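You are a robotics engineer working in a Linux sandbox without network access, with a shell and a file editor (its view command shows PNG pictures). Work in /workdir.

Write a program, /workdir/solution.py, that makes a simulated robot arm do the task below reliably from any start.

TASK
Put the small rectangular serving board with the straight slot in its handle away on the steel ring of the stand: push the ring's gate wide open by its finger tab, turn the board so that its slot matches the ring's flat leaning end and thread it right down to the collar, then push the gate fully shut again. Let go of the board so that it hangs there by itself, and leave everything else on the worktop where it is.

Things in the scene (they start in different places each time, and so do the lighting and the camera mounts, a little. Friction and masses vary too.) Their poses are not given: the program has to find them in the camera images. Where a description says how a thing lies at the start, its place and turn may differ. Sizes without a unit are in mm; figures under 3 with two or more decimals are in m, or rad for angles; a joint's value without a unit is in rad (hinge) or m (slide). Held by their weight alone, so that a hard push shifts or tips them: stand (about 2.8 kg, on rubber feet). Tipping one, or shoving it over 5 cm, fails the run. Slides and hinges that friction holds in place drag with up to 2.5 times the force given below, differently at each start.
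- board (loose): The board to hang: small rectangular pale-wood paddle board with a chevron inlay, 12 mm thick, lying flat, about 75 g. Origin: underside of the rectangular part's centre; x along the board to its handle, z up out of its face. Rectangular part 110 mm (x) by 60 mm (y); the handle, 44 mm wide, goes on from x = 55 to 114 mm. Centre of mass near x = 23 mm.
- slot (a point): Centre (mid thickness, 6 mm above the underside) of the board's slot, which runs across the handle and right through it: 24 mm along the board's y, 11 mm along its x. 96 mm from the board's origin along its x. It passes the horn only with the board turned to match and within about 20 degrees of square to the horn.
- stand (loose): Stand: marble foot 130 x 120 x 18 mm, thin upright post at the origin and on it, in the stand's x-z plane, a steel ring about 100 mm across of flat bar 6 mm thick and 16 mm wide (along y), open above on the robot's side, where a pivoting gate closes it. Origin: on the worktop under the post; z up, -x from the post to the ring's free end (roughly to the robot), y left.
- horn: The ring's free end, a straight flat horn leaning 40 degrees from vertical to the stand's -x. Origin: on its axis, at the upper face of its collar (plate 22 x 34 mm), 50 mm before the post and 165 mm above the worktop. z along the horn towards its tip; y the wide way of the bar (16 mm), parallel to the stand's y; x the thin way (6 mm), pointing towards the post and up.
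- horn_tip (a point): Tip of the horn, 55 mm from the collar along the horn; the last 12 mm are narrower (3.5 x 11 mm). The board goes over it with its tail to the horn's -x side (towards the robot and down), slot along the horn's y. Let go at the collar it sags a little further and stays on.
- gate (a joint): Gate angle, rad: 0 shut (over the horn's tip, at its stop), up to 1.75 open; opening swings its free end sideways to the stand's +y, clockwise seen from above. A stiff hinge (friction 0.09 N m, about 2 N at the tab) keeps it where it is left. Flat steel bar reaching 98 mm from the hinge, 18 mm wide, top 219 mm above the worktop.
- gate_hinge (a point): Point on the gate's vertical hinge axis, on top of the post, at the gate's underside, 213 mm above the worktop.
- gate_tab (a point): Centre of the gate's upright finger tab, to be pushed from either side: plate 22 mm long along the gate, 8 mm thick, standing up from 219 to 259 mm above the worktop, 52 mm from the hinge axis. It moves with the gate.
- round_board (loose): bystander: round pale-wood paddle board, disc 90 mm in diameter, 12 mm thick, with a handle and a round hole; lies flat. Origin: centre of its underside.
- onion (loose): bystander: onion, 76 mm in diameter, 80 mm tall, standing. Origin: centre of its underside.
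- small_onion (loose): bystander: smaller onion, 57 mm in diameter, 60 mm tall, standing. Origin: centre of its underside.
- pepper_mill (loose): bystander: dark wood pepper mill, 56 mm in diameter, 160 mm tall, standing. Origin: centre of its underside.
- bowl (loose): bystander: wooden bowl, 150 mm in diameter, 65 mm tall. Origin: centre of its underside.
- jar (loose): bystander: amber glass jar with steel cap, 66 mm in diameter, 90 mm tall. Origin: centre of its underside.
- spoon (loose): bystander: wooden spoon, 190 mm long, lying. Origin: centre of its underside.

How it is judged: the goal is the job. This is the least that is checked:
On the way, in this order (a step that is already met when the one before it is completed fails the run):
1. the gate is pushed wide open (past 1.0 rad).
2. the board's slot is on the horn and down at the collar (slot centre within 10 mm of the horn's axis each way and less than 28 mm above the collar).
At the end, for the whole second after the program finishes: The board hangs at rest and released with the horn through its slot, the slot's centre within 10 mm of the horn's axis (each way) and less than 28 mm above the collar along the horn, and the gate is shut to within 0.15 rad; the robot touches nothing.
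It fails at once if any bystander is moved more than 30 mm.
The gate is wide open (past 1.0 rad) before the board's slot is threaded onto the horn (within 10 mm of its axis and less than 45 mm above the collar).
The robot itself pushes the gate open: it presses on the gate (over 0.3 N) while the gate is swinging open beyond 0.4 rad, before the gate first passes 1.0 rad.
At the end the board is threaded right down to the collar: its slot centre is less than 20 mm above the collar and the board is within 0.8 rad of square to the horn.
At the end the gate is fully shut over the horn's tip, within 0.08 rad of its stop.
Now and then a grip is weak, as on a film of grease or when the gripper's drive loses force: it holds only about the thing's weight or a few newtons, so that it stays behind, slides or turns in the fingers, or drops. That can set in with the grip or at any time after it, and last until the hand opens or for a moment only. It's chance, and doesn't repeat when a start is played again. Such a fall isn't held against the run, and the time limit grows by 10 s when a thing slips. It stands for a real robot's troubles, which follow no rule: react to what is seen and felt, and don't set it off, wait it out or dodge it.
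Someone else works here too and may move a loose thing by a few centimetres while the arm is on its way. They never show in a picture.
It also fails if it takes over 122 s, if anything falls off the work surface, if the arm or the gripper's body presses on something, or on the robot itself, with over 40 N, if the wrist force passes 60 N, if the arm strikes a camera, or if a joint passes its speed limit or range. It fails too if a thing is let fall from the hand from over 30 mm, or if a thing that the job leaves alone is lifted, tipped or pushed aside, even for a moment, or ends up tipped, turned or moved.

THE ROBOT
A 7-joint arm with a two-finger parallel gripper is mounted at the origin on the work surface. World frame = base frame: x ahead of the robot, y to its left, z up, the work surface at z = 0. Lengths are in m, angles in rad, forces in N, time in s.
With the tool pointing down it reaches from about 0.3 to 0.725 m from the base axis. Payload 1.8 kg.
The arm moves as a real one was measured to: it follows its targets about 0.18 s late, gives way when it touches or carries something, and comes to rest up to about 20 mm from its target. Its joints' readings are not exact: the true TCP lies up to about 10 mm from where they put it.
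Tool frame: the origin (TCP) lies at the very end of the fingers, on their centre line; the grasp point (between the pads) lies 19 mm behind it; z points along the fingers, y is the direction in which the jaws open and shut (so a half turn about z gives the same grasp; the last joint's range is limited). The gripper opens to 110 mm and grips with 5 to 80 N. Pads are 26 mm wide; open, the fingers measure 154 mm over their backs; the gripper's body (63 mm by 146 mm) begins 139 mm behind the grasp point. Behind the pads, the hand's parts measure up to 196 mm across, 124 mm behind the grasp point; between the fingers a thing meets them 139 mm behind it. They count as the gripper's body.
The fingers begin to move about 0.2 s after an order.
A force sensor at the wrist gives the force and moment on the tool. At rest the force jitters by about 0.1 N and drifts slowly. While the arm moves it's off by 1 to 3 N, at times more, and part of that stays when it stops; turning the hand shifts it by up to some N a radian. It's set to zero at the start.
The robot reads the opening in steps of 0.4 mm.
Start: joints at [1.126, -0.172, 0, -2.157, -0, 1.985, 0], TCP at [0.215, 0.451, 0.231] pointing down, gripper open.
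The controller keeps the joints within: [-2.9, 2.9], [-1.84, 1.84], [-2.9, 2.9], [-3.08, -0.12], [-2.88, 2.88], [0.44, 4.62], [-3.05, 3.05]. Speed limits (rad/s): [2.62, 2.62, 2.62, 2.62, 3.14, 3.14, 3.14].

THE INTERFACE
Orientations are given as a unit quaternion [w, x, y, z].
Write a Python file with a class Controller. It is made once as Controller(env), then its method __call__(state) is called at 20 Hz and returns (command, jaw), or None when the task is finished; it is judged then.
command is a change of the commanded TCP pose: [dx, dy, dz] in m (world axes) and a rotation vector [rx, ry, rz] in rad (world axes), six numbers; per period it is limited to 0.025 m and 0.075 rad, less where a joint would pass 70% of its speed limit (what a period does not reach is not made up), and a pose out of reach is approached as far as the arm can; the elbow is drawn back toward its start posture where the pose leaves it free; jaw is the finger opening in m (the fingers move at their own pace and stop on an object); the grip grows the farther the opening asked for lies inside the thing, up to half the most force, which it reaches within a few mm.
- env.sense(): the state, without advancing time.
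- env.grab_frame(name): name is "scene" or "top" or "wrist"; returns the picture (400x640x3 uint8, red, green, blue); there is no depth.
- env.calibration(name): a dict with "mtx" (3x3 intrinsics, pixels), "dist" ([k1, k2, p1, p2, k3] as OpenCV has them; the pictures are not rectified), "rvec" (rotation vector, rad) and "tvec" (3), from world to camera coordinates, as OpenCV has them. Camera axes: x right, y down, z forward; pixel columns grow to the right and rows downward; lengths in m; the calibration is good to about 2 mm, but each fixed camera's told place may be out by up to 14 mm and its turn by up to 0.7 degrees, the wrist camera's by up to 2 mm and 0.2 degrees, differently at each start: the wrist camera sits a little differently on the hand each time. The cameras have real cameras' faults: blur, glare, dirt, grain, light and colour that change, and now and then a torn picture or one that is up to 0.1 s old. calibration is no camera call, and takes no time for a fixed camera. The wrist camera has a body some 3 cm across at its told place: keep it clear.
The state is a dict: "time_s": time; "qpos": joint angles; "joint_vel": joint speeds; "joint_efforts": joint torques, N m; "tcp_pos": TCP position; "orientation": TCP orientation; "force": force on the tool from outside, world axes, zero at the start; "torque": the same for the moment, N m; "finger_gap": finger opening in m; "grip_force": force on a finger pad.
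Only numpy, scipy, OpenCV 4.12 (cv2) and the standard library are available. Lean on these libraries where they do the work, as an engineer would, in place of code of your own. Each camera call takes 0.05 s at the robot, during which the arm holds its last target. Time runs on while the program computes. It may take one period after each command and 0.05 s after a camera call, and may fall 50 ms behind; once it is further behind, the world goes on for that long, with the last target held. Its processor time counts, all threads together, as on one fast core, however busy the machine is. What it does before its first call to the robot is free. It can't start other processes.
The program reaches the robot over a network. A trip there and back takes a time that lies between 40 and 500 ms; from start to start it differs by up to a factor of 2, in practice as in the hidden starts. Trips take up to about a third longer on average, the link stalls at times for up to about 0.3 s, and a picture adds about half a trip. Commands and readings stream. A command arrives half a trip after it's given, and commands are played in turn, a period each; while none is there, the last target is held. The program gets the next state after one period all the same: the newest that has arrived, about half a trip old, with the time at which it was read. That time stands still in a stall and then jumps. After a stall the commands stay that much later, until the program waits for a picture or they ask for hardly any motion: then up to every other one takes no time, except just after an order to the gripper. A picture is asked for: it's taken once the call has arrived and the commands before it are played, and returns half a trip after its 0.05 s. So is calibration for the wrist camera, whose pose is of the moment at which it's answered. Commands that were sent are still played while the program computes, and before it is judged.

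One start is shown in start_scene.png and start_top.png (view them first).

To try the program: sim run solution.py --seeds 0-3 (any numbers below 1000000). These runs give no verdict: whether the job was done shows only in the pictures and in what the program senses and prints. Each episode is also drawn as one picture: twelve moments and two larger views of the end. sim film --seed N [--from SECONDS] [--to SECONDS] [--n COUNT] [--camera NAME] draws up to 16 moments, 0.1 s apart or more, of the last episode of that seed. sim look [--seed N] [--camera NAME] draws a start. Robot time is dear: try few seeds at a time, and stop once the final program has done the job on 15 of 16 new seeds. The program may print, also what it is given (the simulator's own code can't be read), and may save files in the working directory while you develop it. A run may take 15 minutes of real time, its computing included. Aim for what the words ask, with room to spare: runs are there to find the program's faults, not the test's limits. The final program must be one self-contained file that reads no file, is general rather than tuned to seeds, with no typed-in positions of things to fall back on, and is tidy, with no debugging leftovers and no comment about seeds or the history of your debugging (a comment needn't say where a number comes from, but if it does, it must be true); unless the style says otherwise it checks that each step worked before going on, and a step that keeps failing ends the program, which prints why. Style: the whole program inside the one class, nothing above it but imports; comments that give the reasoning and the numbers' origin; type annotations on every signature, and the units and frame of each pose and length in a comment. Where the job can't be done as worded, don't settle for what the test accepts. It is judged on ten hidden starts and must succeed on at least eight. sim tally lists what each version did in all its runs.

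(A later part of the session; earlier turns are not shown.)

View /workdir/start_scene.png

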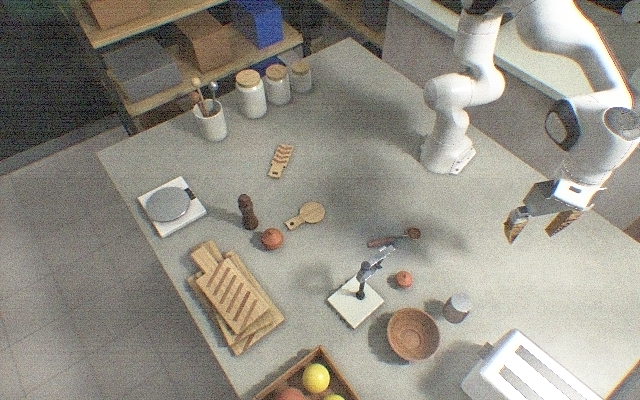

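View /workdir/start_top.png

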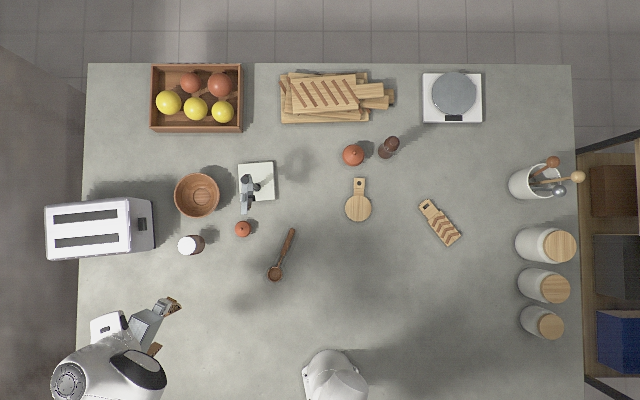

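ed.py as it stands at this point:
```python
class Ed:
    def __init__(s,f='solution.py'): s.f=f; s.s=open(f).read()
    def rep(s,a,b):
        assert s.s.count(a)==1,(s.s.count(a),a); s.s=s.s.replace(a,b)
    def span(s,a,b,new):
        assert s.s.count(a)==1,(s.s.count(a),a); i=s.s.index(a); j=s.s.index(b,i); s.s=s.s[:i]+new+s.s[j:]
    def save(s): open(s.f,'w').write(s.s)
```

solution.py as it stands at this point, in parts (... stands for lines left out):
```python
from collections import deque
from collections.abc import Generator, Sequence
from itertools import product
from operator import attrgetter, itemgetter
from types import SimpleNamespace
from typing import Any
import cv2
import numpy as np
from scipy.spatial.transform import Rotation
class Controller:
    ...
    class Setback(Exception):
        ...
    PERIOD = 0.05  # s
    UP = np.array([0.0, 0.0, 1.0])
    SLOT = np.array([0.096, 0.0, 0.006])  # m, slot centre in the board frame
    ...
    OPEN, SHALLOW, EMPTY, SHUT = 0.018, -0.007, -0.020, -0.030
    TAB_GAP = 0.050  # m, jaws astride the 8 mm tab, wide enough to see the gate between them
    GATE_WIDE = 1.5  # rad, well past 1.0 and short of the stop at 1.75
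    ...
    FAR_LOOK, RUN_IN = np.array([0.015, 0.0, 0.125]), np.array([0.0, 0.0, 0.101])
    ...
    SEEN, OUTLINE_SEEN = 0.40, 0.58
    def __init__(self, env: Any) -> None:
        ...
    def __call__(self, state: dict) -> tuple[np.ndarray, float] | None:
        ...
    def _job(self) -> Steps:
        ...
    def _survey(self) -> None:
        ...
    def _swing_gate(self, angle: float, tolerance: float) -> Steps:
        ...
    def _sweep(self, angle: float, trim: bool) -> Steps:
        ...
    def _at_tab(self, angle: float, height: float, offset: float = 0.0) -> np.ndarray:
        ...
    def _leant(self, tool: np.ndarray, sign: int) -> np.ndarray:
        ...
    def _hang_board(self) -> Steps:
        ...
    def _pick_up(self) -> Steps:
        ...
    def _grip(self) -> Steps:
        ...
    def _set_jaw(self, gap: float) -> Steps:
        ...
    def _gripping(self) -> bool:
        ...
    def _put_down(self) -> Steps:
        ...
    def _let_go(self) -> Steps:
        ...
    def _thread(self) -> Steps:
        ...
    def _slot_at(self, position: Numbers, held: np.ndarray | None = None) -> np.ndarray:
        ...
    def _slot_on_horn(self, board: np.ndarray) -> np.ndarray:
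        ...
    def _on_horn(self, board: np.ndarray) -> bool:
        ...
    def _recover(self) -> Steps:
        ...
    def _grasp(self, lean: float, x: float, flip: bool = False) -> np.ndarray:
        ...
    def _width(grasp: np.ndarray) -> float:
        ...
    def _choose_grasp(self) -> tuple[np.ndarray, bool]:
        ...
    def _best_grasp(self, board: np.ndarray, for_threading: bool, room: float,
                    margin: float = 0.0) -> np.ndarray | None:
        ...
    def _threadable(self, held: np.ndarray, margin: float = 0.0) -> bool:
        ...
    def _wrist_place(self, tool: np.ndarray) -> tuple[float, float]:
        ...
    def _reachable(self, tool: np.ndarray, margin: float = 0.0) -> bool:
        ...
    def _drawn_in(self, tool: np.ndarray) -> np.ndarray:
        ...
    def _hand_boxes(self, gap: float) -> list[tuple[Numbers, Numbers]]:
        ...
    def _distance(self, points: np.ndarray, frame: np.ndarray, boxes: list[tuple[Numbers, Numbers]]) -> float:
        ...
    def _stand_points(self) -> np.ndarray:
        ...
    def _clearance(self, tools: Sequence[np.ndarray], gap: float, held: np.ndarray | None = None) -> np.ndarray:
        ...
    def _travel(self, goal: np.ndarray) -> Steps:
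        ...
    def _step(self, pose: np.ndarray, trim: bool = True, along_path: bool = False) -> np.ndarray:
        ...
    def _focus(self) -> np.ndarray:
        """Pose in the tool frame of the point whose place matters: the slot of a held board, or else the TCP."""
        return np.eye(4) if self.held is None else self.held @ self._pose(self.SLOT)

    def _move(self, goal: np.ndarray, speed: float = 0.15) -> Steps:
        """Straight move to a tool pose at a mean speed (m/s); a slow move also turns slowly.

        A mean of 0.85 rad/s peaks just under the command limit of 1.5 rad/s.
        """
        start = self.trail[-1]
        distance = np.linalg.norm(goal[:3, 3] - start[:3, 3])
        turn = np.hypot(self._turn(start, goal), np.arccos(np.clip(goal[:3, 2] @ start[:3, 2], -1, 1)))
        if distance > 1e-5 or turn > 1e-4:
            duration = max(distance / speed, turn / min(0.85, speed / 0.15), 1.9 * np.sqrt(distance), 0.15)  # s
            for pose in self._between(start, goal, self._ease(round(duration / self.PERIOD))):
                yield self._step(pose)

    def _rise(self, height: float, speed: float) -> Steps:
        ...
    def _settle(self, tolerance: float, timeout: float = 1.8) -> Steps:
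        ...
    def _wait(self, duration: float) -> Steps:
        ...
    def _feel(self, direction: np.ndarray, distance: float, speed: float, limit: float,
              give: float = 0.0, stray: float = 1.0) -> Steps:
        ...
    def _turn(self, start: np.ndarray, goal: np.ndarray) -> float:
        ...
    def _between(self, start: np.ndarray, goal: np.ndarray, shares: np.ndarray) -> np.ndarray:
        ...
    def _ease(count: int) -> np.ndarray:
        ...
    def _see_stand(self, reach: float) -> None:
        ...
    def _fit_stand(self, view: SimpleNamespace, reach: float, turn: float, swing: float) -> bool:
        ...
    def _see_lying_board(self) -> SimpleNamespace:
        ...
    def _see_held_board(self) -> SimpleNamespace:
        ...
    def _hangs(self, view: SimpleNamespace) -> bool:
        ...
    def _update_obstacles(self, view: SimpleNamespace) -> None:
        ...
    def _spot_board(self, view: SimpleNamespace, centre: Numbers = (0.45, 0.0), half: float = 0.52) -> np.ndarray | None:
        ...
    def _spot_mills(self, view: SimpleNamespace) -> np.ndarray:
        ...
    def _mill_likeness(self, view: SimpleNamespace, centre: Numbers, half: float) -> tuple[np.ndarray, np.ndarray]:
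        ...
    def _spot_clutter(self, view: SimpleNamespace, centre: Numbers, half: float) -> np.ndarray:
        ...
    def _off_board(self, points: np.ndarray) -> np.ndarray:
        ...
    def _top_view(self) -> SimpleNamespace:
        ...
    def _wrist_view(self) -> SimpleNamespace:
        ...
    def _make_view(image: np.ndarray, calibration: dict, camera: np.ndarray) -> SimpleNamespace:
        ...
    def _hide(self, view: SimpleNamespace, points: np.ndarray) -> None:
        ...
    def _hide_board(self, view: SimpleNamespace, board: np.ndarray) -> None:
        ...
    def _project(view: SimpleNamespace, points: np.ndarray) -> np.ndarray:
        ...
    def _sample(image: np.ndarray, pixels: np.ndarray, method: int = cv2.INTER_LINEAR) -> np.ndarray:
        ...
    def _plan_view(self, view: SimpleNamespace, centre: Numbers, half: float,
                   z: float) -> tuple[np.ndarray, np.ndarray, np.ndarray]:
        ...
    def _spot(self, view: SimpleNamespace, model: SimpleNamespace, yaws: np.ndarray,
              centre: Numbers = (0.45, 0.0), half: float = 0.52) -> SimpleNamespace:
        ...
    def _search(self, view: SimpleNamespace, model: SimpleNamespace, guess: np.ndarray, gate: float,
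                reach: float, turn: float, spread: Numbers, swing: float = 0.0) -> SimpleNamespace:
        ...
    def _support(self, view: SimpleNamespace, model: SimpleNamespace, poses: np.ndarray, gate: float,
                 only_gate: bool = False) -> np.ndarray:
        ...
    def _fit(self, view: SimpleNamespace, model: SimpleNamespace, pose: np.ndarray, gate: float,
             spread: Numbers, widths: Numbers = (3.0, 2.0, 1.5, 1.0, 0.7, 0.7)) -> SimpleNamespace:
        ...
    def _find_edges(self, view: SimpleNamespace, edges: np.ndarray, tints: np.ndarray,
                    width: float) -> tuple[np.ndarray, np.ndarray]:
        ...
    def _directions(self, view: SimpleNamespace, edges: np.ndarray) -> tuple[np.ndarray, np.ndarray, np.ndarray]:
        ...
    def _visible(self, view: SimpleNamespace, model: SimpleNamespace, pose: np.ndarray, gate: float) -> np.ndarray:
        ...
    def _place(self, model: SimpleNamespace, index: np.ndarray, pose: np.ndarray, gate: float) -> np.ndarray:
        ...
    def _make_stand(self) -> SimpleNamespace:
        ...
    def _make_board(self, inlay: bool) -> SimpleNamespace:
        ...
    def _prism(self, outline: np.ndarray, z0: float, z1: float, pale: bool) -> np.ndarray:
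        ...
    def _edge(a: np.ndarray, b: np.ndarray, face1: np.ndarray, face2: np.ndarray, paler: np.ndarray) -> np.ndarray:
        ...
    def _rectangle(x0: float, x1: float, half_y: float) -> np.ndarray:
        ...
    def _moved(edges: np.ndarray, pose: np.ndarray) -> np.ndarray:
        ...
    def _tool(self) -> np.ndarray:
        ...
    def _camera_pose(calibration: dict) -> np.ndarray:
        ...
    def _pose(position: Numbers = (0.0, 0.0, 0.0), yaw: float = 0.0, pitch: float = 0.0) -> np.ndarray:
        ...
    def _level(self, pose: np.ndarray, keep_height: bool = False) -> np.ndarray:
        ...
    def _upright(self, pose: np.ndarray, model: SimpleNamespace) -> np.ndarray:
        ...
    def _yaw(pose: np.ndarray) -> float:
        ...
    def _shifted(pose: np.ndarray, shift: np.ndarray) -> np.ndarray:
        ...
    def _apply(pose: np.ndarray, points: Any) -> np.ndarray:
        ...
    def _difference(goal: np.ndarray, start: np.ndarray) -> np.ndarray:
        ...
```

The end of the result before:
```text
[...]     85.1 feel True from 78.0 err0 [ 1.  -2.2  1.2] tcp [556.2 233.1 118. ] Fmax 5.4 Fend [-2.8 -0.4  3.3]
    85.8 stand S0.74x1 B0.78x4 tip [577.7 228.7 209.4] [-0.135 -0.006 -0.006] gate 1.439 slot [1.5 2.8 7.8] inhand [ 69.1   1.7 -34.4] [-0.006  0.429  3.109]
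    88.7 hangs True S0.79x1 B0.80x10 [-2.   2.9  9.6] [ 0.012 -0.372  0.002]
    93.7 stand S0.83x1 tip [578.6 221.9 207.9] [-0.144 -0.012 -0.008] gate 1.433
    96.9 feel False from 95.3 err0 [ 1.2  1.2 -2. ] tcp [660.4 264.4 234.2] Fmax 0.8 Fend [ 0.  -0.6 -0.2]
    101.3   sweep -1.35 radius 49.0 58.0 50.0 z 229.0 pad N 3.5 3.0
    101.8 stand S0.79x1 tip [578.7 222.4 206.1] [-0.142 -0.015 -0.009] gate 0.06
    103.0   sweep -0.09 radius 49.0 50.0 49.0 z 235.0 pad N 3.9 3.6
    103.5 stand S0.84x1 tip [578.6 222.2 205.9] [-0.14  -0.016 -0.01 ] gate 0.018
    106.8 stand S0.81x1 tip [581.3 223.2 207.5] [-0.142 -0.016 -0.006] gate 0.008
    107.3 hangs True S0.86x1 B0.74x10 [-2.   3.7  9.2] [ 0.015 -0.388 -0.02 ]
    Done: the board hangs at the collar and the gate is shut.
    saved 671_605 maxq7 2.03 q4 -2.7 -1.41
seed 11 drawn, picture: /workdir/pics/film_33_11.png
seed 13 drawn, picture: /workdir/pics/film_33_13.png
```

```bash
cd /workdir; python3 - <<'E'
from ed import Ed
e=Ed()
e.span("        if distance > 1e-5 or turn","            for pose in self._between(start, goal, self._ease",'''        spin = abs(self._wrist_place(goal)[1] - self._wrist_place(start)[1])  # rad, about the last joint
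        if distance > 1e-5 or turn > 1e-4:
            duration = max(distance / speed, turn / min(0.85, speed / 0.15), spin, 1.9 * np.sqrt(distance), 0.15)  # s
''')
e.rep("A mean of 0.85 rad/s peaks just under the command limit of 1.5 rad/s.","A mean of 0.85 rad/s peaks just under the command limit of 1.5 rad/s, and 1 rad/s in the last\n        joint well under its own. The square root keeps the acceleration below 1.4 m/s^2.")
e.save()
E
awk 'length>120{print FNR": "length}' solution.py | tr '\n' ' '; sed -n 1,560p solution.py
```

```text
103: 125 165: 139 204: 126 544: 127 547: 127 650: 140 654: 122 726: 127 727: 125 769: 121 791: 122 831: 124 932: 125 950: 132 956: 122 958: 131 984: 124 1071: 129 1076: 130 1077: 133 1079: 134 1082: 131 1103: 121 from collections import deque
from collections.abc import Generator, Sequence
from itertools import product
from operator import attrgetter, itemgetter
from types import SimpleNamespace
from typing import Any

import cv2
import numpy as np
from scipy.spatial.transform import Rotation


class Controller:
    """Opens the stand's gate, hangs the slotted board on the horn and shuts the gate.

    The top camera gives a rough layout. Everything exact is measured by fitting edge models
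    to wrist pictures taken close to where the hand will act, so that the errors of the joint
    readings and of the camera mount largely cancel.

    Units are m, rad, N and s throughout. A pose is a 4x4 matrix that maps a thing's own frame
    (as the task defines it) into the world frame, unless a comment names another frame.
    "World" is the frame of the joint readings. The job is a generator of one command a period.
    """

    Steps = Generator[np.ndarray, None, Any]
    Numbers = Sequence[float] | np.ndarray

    class Setback(Exception):
        """A step with the board went wrong in a way that a fresh grasp can mend."""

    PERIOD = 0.05  # s
    UP = np.array([0.0, 0.0, 1.0])
    SLOT = np.array([0.096, 0.0, 0.006])  # m, slot centre in the board frame
    # Jaw openings relative to the width grasped, in m. Open: 9 mm spare a side, which takes little room.
    # Shut: far enough inside for the full grip. The fingers flex by up to 5 mm on a full grasp; by
    # more than SHALLOW when only their tips still hold, and by more than EMPTY when nothing is there.
    OPEN, SHALLOW, EMPTY, SHUT = 0.018, -0.007, -0.020, -0.030
    TAB_GAP = 0.050  # m, jaws astride the 8 mm tab, wide enough to see the gate between them
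    GATE_WIDE = 1.5  # rad, well past 1.0 and short of the stop at 1.75
    # Slot positions before threading: m, horn frame. The descent starts 40 mm before the board meets
    # the tip, as the arm strays for up to 30 mm while the friction in its joints changes sides.
    FAR_LOOK, RUN_IN = np.array([0.015, 0.0, 0.125]), np.array([0.0, 0.0, 0.101])
    # Least share of a model's visible edges that a picture must confirm. True fits score 0.5 to 0.9 and
    # empty worktop under 0.3. The board's bare outline is less distinctive and has to score more.
    SEEN, OUTLINE_SEEN = 0.40, 0.58

    def __init__(self, env: Any) -> None:
        cv2.setNumThreads(1)
        # Horn pose in the stand frame: collar 50 mm before the post, 165 mm up, leaning 40 degrees.
        self.horn = self._pose([-0.050, 0.0, 0.165], pitch=-np.radians(40))
        self.stand_model = self._make_stand()
        # A board that has been dropped may lie with its inlay down.
        self.board_models = [self._make_board(True), self._make_board(False)]
        self.face = self.board_models[0]
        self.mill_shape = np.array([[0.028 * np.cos(turn), 0.028 * np.sin(turn), z]  # m, mill frame
                                    for turn, z in product(np.arange(10) * np.pi / 5, np.arange(1, 9) * 0.02)])

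        self.env = env
        self.state = env.sense()
        self.home = self._tool()  # tool pose at the start, out of the top camera's view of the things
        times = []  # s
        for _ in range(4):
            self.wrist = env.calibration("wrist")
            times.append(env.sense()["time_s"])
        self.mount = np.linalg.inv(self.home) @ self._camera_pose(self.wrist)  # camera pose, tool frame
        # Each such call takes one network trip. A command shows in the readings a trip plus 0.2 s later.
        trip = np.clip(np.median(np.diff(times)), 0.04, 0.5)  # s
        self.lag = round((trip + 0.2) / self.PERIOD)  # periods
        self.trail = deque([self.home] * 24, maxlen=24)  # the latest wanted tool poses, newest last
        self.trims = deque([np.zeros(6)], maxlen=self.lag)  # corrections that the readings do not show yet
        self.forces = deque([np.zeros(3)], maxlen=6)  # N, world axes
        self.jaw = self.TAB_GAP  # m

        self.stand = np.eye(4)  # stand pose
        self.gate = 0.0  # rad
        self.board = np.eye(4)  # board pose, as last seen
        self.board_near = False  # whether that was from close by, with the things round it
        self.width = 0.060  # m, of the part of the board to be grasped
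        self.held = None  # board pose in the tool frame while it is gripped
        self.mills = np.zeros((0, 2))  # m, world x and y of what may be the pepper mill
        self.clutter = np.zeros((0, 3))  # m, world points on the other things on the worktop
        self.job = self._job()

    def __call__(self, state: dict) -> tuple[np.ndarray, float] | None:
        self.state = state
        self.forces.append(np.asarray(state["force"]))
        try:
            return next(self.job), self.jaw
        except StopIteration:
            print("Done: the board hangs at the collar and the gate is shut.")
        except RuntimeError as reason:
            print(f"Stopped: {reason}.")
        return None

    # ------------------------------------------------------------------ the job

    def _job(self) -> Steps:
        self._survey()
        surveyed = self._apply(self.stand, self.stand_model.pivot)
        yield from self._swing_gate(self.GATE_WIDE, 0.25)
        # What the top camera was out by at the stand (m, world) holds roughly for the other things too.
        error = np.clip(self._apply(self.stand, self.stand_model.pivot) - surveyed, -0.025, 0.025) * [1, 1, 0]
        self.board, self.mills, self.clutter = self._shifted(self.board, error), self.mills + error[:2], self.clutter + error
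        yield from self._hang_board()
        for _ in range(3):
            yield from self._swing_gate(0.0, 0.025)
            # From over the tab the hanging board is edge-on, so the last look is from in front (m, stand frame).
            yield from self._move(self.stand @ self._pose([-0.16, 0.0, 0.285], np.pi, np.pi + 0.15))
            yield from self._settle(0.02)
            self._see_stand(0.015)
            if self.gate < 0.04:
                break
        else:
            raise RuntimeError(f"the gate is still {self.gate:.2f} rad open")
        if not any(self._hangs(self._wrist_view()) for _ in range(2)):
            raise RuntimeError("the board is not seen at the collar after the gate was shut")

    def _survey(self) -> None:
        """Finds the stand, the board and the things in the way with the top camera."""
        for _ in range(4):
            view = self._top_view()
            # The stand faces the robot roughly; the board may lie any way round.
            stand = self._spot(view, self.stand_model, np.arange(-10, 11) * 0.07)
            board = self._spot_board(view)
            if stand.score > self.SEEN and board is not None:
                self.stand, self.gate, self.board = stand.pose, max(stand.gate, 0.0), board
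                self.mills = self._spot_mills(view)
                self.clutter = self._spot_clutter(view, (0.45, 0.0), 0.5)
                return
        raise RuntimeError("the top camera does not show both the stand and the board")

    def _swing_gate(self, angle: float, tolerance: float) -> Steps:
        """Puts the fingers astride the tab and pushes the gate to the angle, until it is seen there."""
        self.jaw = self.TAB_GAP
        # TCP heights in m above the worktop. The tab spans 219 to 259 mm; a low push tilts the stand least.
        above, astride = 0.285, 0.232
        for _ in range(4):
            yield from self._travel(self._at_tab(self.gate, above))
            yield from self._settle(0.01)
            self._see_stand(0.06)
            # A look from far off the tab is not exact enough, and is repeated from over it.
            if np.linalg.norm((self._at_tab(self.gate, above) - self._tool())[:3, 3]) < 0.03:
                yield from self._move(self._at_tab(self.gate, above - 0.012))
                yield from self._settle(0.005)
                if not (yield from self._feel(-self.UP, above - 0.012 - astride, 0.04, 4.0)):
                    break
        else:
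            raise RuntimeError("the fingers do not get down beside the gate's tab")

        # The first push stops 0.08 rad early. The rest is measured with the pad still on the tab and pushed
        # untrimmed, 0.03 rad further than needed. The arm is soft, so that adds only a newton or two at
        # the stop, while some 8 N would turn the whole stand.
        side = np.sign(angle - self.gate)
        touch = side * (self.TAB_GAP / 2 - 0.004)  # m, hand offset that lays one pad on the tab
        # Turned a little ahead of the gate, the pad meets the tab's outer edge, where the leverage is best.
        yield from self._move(self._at_tab(self.gate, astride, touch * 0.85) @ self._pose(yaw=0.08 * side), 0.05)
        sweep = angle - 0.08 * side - self.gate  # rad
        for push in range(4):
            yield from self._sweep(sweep, push == 0)
            # The gate is looked for round the angle at which the tab would lie against the pad.
            pad = self._apply(np.linalg.inv(self.stand) @ self._tool(), [0.0, touch, 0.0])  # m, stand frame
            self.gate = np.clip(np.arctan2(pad[1], -pad[0]), 0.0, 1.75)
            self._see_stand(0.012)
            if side * (angle - self.gate) < tolerance:
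                yield from self._move(self._shifted(self.trail[-1], (0.75 * touch + 0.008 * side) * self._tool()[:3, 1] * [1, 1, 0]), 0.06)
                yield from self._move(self._shifted(self.trail[-1], (above - astride) * self.UP))
                return
            sweep = np.clip(angle - self.gate + 0.03 * side, -0.4, 0.4)
        raise RuntimeError(f"the gate stays at {self.gate:.2f} rad and does not go to {angle:.2f} rad")

    def _sweep(self, angle: float, trim: bool) -> Steps:
        """Swings the hand about the gate's hinge by the angle (rad, positive opens), stopping at 6.5 N."""
        hinge = self._level(self.stand @ self._pose([0.0, 0.0, 0.213]))
        start = np.linalg.inv(hinge) @ self._leant(self.trail[-1], -1)  # tool pose, hinge frame
        shares = np.r_[self._ease(round((0.6 + 2.0 * abs(angle)) / self.PERIOD)), np.ones(6 * trim)]
        lead = np.zeros(3)  # m, world: the trim that makes up for the drag, which turns with the gate
        for share, change in zip(shares, np.diff(shares, prepend=0.0)):
            # The grip force reading is half of what presses on a single pad.
            if 2 * self.state["grip_force"] > 6.5:
                break
            command = self._step(self._leant(hinge @ self._pose(yaw=-share * angle) @ start, 1), trim, along_path=True)
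            turn = np.cross(-change * angle * self.UP, lead)
            lead += turn + self.trims[-1][:3]
            yield command + np.r_[turn, 0.0, 0.0, 0.0]
        yield from self._wait(0.45)

    def _at_tab(self, angle: float, height: float, offset: float = 0.0) -> np.ndarray:
        """Tool pose over the tab of a gate at the angle, camera towards the hinge.

        height: m, stand z. offset: m across the gate, positive the way it opens.
        The 26 mm pads sit 55 mm from the hinge, so that they cover the tab's outer edge.
        """
        return self._leant(self.stand @ self._pose(yaw=-angle) @ self._pose([-0.055, offset, height], np.pi, np.pi), 1)

    def _leant(self, tool: np.ndarray, sign: int) -> np.ndarray:
        """The tool pose with the hand leant towards the base (sign 1), or with that undone (-1).

        With the stand over 0.63 m away an upright hand at the tab would pull the elbow nearly
        straight, where the arm follows badly. Each 0.1 rad of lean brings the wrist 35 mm in.
        """
        x, y = self.stand[:2, 3]
        lean = np.clip(2.5 * (np.hypot(x, y) - 0.63), 0.0, 0.3)  # rad
        leant = tool.copy()
        leant[:3, :3] = Rotation.from_rotvec(sign * lean * np.array([y, -x, 0.0]) / np.hypot(x, y)).as_matrix() @ tool[:3, :3]
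        return leant

    def _hang_board(self) -> Steps:
        for _ in range(7):
            try:
                if (yield from self._pick_up()):
                    yield from self._thread()
                    yield from self._let_go()
                    if self._hangs(self._wrist_view()):
                        return
                    raise self.Setback("the board is not seen hanging at the collar")
                yield from self._put_down()
            except self.Setback as reason:
                print(f"Setback at {self.state['time_s']:.0f} s: {reason}.")
                if (yield from self._recover()):
                    return
        raise RuntimeError("the board could not be hung in seven grasps")

    def _pick_up(self) -> Steps:
        """Grasps the board and lifts it. Returns whether this grasp serves for threading."""
        if self._on_horn(self.board):
            self.width = 0.060
            self.jaw = self.width + self.OPEN
            # A board that jammed high on the horn is taken again where it hangs, hand upright.
            grasp = self._grasp(np.arcsin(self.board[2, 0]) - 0.15, 0.025)
            tool = self.board @ self._pose([0.0, 0.0, -0.006]) @ grasp
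            yield from self._move(tool @ self._pose([0.0, 0.0, -0.04]))
            yield from self._move(tool, 0.05)
            yield from self._settle(0.002)
            yield from self._grip()
            return True

        # TCP heights in m above the grasp: one that clears the pepper mill, and one for a close look.
        high, low = 0.19, 0.035
        height = low if self.board_near else high
        grasp, serves = self._choose_grasp()
        for _ in range(6):
            self.width = self._width(grasp)
            self.jaw = self.width + self.OPEN
            yield from self._travel(self._drawn_in(self._shifted(self.board @ grasp, height * self.UP)))
            yield from self._settle(0.005 if height == low else 0.015)
            before = self.board
            view = self._see_lying_board()
            shift = self.board[:3, 3] - before[:3, 3]  # m, world
            if height == low and np.linalg.norm(shift) < 0.015:
                break
            if height == high:
                self._update_obstacles(view)
                self.board_near = True
            grasp, serves = self._choose_grasp()
            height = low
        else:
            raise self.Setback("the board does not stay in one place")

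        # The board is only 12 mm thick, so the depth of the grasp is set by touching the worktop.
        tool = self.board @ grasp
        yield from self._move(self._shifted(tool, 0.03 * self.UP))
        yield from self._feel(-self.UP, 0.05, 0.02, 2.0, stray=0.003)
        if self._tool()[2, 3] > tool[2, 3] + 0.007:
            raise self.Setback("a finger landed on something")
        yield from self._grip()
< truncated lines 266-307 >
...5, -0.3, 0.3, -0.5, -0.7),
                                            np.arange(-5, 6) * 0.45)]
        costs = [np.linalg.norm(self._difference(place, here) * np.repeat([1.0, 0.08], 3)) for place in places]
        low = np.vstack([self.clutter, self._stand_points() * [1, 1, 0]])
        # Room in m that the board, the fingers beside it and the hand need at the new place.
        for room, index in product((0.035, 0.02), np.argsort(costs)):
            place = places[index]
            tool = place @ np.linalg.inv(self.held)
            if (self._reachable(tool, 0.1)
                    and self._distance(low, place, [((-0.055, -0.035, -0.1), (0.114, 0.035, 0.1))]) > room
                    and self._clearance([self._shifted(tool, z * self.UP) for z in (0.0, 0.06, 0.12, 0.2)],
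                                        self.width + self.OPEN, self.held).min() > room
                    and self._best_grasp(place, True, 0.035, 0.15) is not None):
                break
        else:
            raise RuntimeError("there is no free place to lay the board down for a new grasp")
        yield from self._travel(self._shifted(tool, 0.025 * self.UP))
        yield from self._settle(0.004)
        if not (yield from self._feel(-self.UP, 0.045, 0.02, 2.5)):
            raise RuntimeError("the worktop is not felt under the board")
        self.board = self._level(self._tool() @ self.held)
        yield from self._let_go()

    def _let_go(self) -> Steps:
        self.held = None
        for _ in range(3):
            yield from self._set_jaw(self.width + self.OPEN)
            if self.state["finger_gap"] > self.jaw - 0.003:
                break
        else:
            raise RuntimeError("the jaws do not open")
        yield from self._rise(0.06, 0.12)

    def _thread(self) -> Steps:
        """Brings the slot over the horn and feels its way down to the collar.

        Slot positions are in m in the horn frame. The horn ends at z = 55 mm and steps at 43 mm.
        """
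        if not self._on_horn(self._tool() @ self.held):
            # The first look is from far enough to be safe if the stand has been moved.
            yield from self._travel(self._slot_at(self.FAR_LOOK))
            yield from self._settle(0.015)
            self._see_stand(0.06)
            yield from self._move(self._slot_at(self.RUN_IN), 0.05)
            yield from self._settle(0.003)
            self._see_stand(0.015)
        # If the tip is missed, the next try is offset by about half of the slot's play.
        for x, y in ((0, 0), (0, 0), (0.002, 0), (-0.002, 0), (0, 0.003), (0, -0.003)):
            if not self._threadable(self.held):
                raise self.Setback("the board has turned too far in the fingers")
            height = self._slot_on_horn(self._tool() @ self.held)[2]
            yield from self._move(self._slot_at([x, y, height]), 0.05)
            axis = (self.stand @ self.horn)[:3, 2]
            yield from self._feel(-axis, height + 0.012, 0.02, 2.0, give=0.002, stray=0.0012)
            yield from self._wait(0.2)
            self._see_stand(0.006)
            height = self._slot_on_horn(self.board)[2]
            if self._on_horn(self.board) and height < 0.015:
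                return
            back = 0.01 if self._on_horn(self.board) else max(self.RUN_IN[2] - height, 0.01)  # m
            yield from self._move(self._shifted(self.trail[-1], back * axis), 0.05)
            yield from self._settle(0.004)
            self._see_stand(0.006)
        raise self.Setback("the slot does not go down the horn")

    def _slot_at(self, position: Numbers, held: np.ndarray | None = None) -> np.ndarray:
        """Tool pose that holds the board square to the horn, slot at the position (m, horn frame)."""
        held = self.held if held is None else held
        return self.stand @ self.horn @ self._pose(position - self.SLOT) @ np.linalg.inv(held)

    def _slot_on_horn(self, board: np.ndarray) -> np.ndarray:
        """Slot centre of a board at this pose: m, horn frame."""
        return self._apply(np.linalg.inv(self.stand @ self.horn) @ board, self.SLOT)

    def _on_horn(self, board: np.ndarray) -> bool:
        x, y, z = self._slot_on_horn(board)
        return abs(x) < 0.008 and abs(y) < 0.008 and -0.005 < z < 0.045

    def _recover(self) -> Steps:
        """Gets the hand empty and finds the board. Returns whether it hangs at the collar."""
        if self._gripping():
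            x, y, z = self._slot_on_horn(self._tool() @ self.held)
            if np.hypot(x, y) < 0.04 and z < 0.08:
                axis = (self.stand @ self.horn)[:3, 2]
                yield from self._feel(axis, 0.08 - z, 0.04, 8.0, 0.002)
            try:
                yield from self._put_down()
                return False
            except self.Setback as reason:
                print(f"Setback while laying the board down: {reason}.")
        yield from self._let_go()
        view, before = self._wrist_view(), self.board
        if np.linalg.norm((self._tool() - self.stand @ self.horn)[:3, 3]) < 0.25 and self._hangs(view):
            return True
        if self._on_horn(self.board):
            return False
        board = self._spot_board(view, self._tool()[:2, 3], 0.2)
        self.board_near = board is not None and np.linalg.norm(board[:3, 3] - before[:3, 3]) < 0.06
        if board is not None:
            self.board = board
            return False
        # Look round from above with the wrist camera, then clear the view of the top camera.
        x, y, _ = self.trail[-1][:3, 3]
        bearing, radius = np.arctan2(y, x), np.clip(np.hypot(x, y) - 0.08, 0.33, 0.55)
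        overview = self._pose([radius * np.cos(bearing), radius * np.sin(bearing), 0.28], bearing + np.pi, np.pi)
        for pose, look in ((overview, self._wrist_view), (self.home, self._top_view), (self.home, self._top_view)):
            yield from self._travel(pose)
            yield from self._settle(0.02)
            board = self._spot_board(look())
            if board is not None:
                self.board = board
                return False
        raise RuntimeError("the board is lost from sight")

    # ------------------------------------------------------------------ planning

    def _grasp(self, lean: float, x: float, flip: bool = False) -> np.ndarray:
        """Tool pose in the board frame: jaws across the board, TCP at x (m).

        The hand leans towards the handle, and the lower corner of the 26 mm pads is level with
        the underside. The camera is on the handle's side, where it sees the slot, unless flipped.
        """
        return (self._pose([x, 0.0, 0.013 * abs(np.sin(lean))], pitch=lean) @ self._pose(yaw=np.pi, pitch=np.pi)
                @ self._pose(yaw=np.pi * flip))

    @staticmethod
    def _width(grasp: np.ndarray) -> float:
        """Width (m) of the board where a grasp (tool pose, board frame) takes it."""
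        return 0.044 if grasp[0, 3] > 0.055 else 0.060

    def _choose_grasp(self) -> tuple[np.ndarray, bool]:
        """A grasp (tool pose, board frame) for threading or, failing that, for moving the board."""
        for serves, room in ((True, 0.02), (False, 0.002)):
            grasp = self._best_grasp(self.board, serves, room)
            if grasp is not None:
                return grasp, serves
        raise RuntimeError("the board lies where the hand cannot get at it")

    def _best_grasp(self, board: np.ndarray, for_threading: bool, room: float,
                    margin: float = 0.0) -> np.ndarray | None:
        """The roomiest grasp that keeps the hand at least `room` (m) from tall things.

        With an upright grasp the hand would lean back 40 degrees at the horn, which folds the arm
        too far when the stand is near; a leaning grasp takes up part of that angle. Grasps near
        the centre of mass are preferred, as the board does not turn in them by its own weight.
        """
        if for_threading:
            options = product((0.17, 0.26, 0.35, 0.44, 0.52, 0.61), (0.018, 0.032, 0.003, -0.015), [False])
        else:
            options = product(np.arange(-3, 4) * 0.2, (0.018, 0.038, 0.0, -0.02, -0.04, 0.078), [False, True])
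        nearby = self.clutter[np.linalg.norm(self.clutter - board[:3, 3], axis=1) < 0.22]
        best, best_merit = None, -np.inf
        for lean, x, flip in options:
            grasp = self._grasp(lean, x, flip)
            tool, gap = board @ grasp, self._width(grasp) + self.OPEN
            if not (self._reachable(tool, margin) and self._reachable(self._shifted(tool, 0.08 * self.UP))):
                continue
            if for_threading and not self._threadable(np.linalg.inv(grasp), 0.015):
                continue
            # The horn and the gate overhang, so the whole way down must be clear.
            clear = self._clearance([self._shifted(tool, z * self.UP) for z in np.linspace(0.0, 0.2, 5)], gap).min()
            fingers = self._distance(nearby, tool, self._hand_boxes(gap)[:6])
            merit = (min(clear, 0.04) + 4 * min(fingers, 0.01) - 0.15 * abs(x - 0.018)
                     - 0.015 * abs(lean - 0.35 * for_threading) - 0.003 * abs(self._turn(self.trail[-1], tool)))
            if clear > room and merit > best_merit:
                best, best_merit = grasp, merit
        return best

    def _threadable(self, held: np.ndarray, margin: float = 0.0) -> bool:
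        """Whether the arm can thread a board that has this pose in the tool frame."""
        poses = [self._slot_at(position, held) for position in (np.zeros(3), self.RUN_IN, self.FAR_LOOK)]
        # A hand that leant forward would bring its camera down on the hinge.
        upright = poses[0][:3, 2] @ self.stand[:3, 0] > -0.2
        return upright and all(self._reachable(pose, margin) for pose in poses)

    def _wrist_place(self, tool: np.ndarray) -> tuple[float, float]:
        """Distance (m) from shoulder to wrist, and the hand's heading relative to the arm (rad).

        Franka geometry: shoulder 333 mm up, wrist 348 mm behind the TCP and 88 mm inwards.
        """
        flange = self._apply(tool, [0.0, 0.0, -0.348])
        bearing = np.arctan2(flange[1], flange[0])
        outward = np.cross(tool[:3, 2], [-np.sin(bearing), np.cos(bearing), 0.0])
        wrist = flange - 0.088 * outward / np.linalg.norm(outward)
        heading = (self._yaw(tool) - bearing + np.pi) % (2 * np.pi) - np.pi
        return float(np.linalg.norm(wrist - 0.333 * self.UP)), heading

    def _reachable(self, tool: np.ndarray, margin: float = 0.0) -> bool:
        """The elbow spans 0.198 to 0.719 m and the last joint 3.05 rad; both are kept off their ends."""
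        span, heading = self._wrist_place(tool)
        return 0.225 + min(margin, 0.015) < span < 0.695 and abs(heading) < 2.88 - margin and tool[2, 2] < -0.6

    def _drawn_in(self, tool: np.ndarray) -> np.ndarray:
        """The tool pose, moved towards the base if need be: high up, the arm reaches less far."""
        excess = max(self._wrist_place(tool)[0] - 0.695, 0.0)  # m
        return self._shifted(tool, -1.1 * excess * tool[:3, 3] * [1, 1, 0] / np.hypot(*tool[:2, 3]))

    def _hand_boxes(self, gap: float) -> list[tuple[Numbers, Numbers]]:
        """Low and high corners (m, tool frame) of boxes round the hand, the fingers' six first."""
        boxes = []
        # The fingers thicken from the tips to their carriers: (z from, z to, thickness).
        for z0, z1, thick in ((-0.02, 0.0, 0.008), (-0.07, -0.02, 0.023), (-0.16, -0.07, 0.043)):
            boxes += [((-0.014, gap / 2, z0), (0.014, gap / 2 + thick, z1)),
                      ((-0.014, -gap / 2 - thick, z0), (0.014, -gap / 2, z1))]
        camera = self.mount[:3, 3]
        return boxes + [((-0.032, -0.073, -0.25), (0.032, 0.073, -0.158)), (camera - 0.018, camera + 0.018),
                        ((-0.06, -0.06, -0.40), (0.09, 0.06, -0.25))]

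    def _distance(self, points: np.ndarray, frame: np.ndarray, boxes: list[tuple[Numbers, Numbers]]) -> float:
        """Least distance (m) from world points to boxes given in a frame at the pose `frame`."""
        local = self._apply(np.linalg.inv(frame), points)[:, None]
        low, high = np.array(boxes).transpose(1, 0, 2)
        return float(np.linalg.norm(local - np.clip(local, low, high), axis=2).min(initial=1.0))

    def _stand_points(self) -> np.ndarray:
        """World points (m) on the stand's edges."""
        return self._place(self.stand_model, np.arange(0, len(self.stand_model.edges), 5), self.stand, self.gate)[:, :3]

    def _clearance(self, tools: Sequence[np.ndarray], gap: float, held: np.ndarray | None = None) -> np.ndarray:
        """Distance (m) of the hand, and of a held board, from the mill and the stand's upper part, per tool pose."""
        stand = self._stand_points()
        mills = (np.pad(self.mills, ((0, 0), (0, 1)))[:, None] + self.mill_shape).reshape(-1, 3)
        points = np.vstack([mills, stand[stand[:, 2] > 0.05]])
        hand, board = self._hand_boxes(gap), [((-0.055, -0.03, 0.0), (0.114, 0.03, 0.012))]
        return np.array([min(self._distance(points, tool, hand),
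                             1.0 if held is None else self._distance(points, tool @ held, board)) for tool in tools])

    def _travel(self, goal: np.ndarray) -> Steps:
        """Moves to a tool pose by the lowest route that keeps 40 mm from the tall things, or comes nearest to it."""
        start = self.trail[-1]
        # TCP heights in m: above the onions and the jar, above the mill, above the tab.
        heights = [0.125, 0.205, 0.30]
        if np.linalg.norm(self._difference(goal, start) * [1, 1, 0, 0.1, 0.1, 0.1]) < 0.035:
            # A small sidestep needs no lifting.
            heights.insert(0, min(start[2, 3], goal[2, 3] + 0.1))
        routes = []
        for height in heights:
            up, over = (self._drawn_in(self._shifted(pose, max(height - pose[2, 3], 0.0) * self.UP)) for pose in (start, goal))
            poses = [pose for a, b, count in ((start, up, 5), (up, over, 16), (over, goal, 5))
                     for pose in self._between(a, b, np.linspace(0, 1, count))]
            shortfall = np.maximum(0.04 - self._clearance(poses, max(self.jaw, self.state["finger_gap"]), self.held), 0.0)  # m
            routes.append((np.sum(shortfall ** 4) ** 0.25 + 0.02 * height, (up, over, goal)))
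            if not shortfall.any():
                break
        for corner in min(routes, key=itemgetter(0))[1]:
            yield from self._move(corner, 0.28 if self.held is None else 0.2)

    # ------------------------------------------------------------------ motion

    def _step(self, pose: np.ndarray, trim: bool = True, along_path: bool = False) -> np.ndarray:
        """The command for the next wanted tool pose.

        Joint friction leaves the arm millimetres short of its target. In slow motion that error,
        taken against the pose wanted one lag ago, is integrated into the command; with a board in
```

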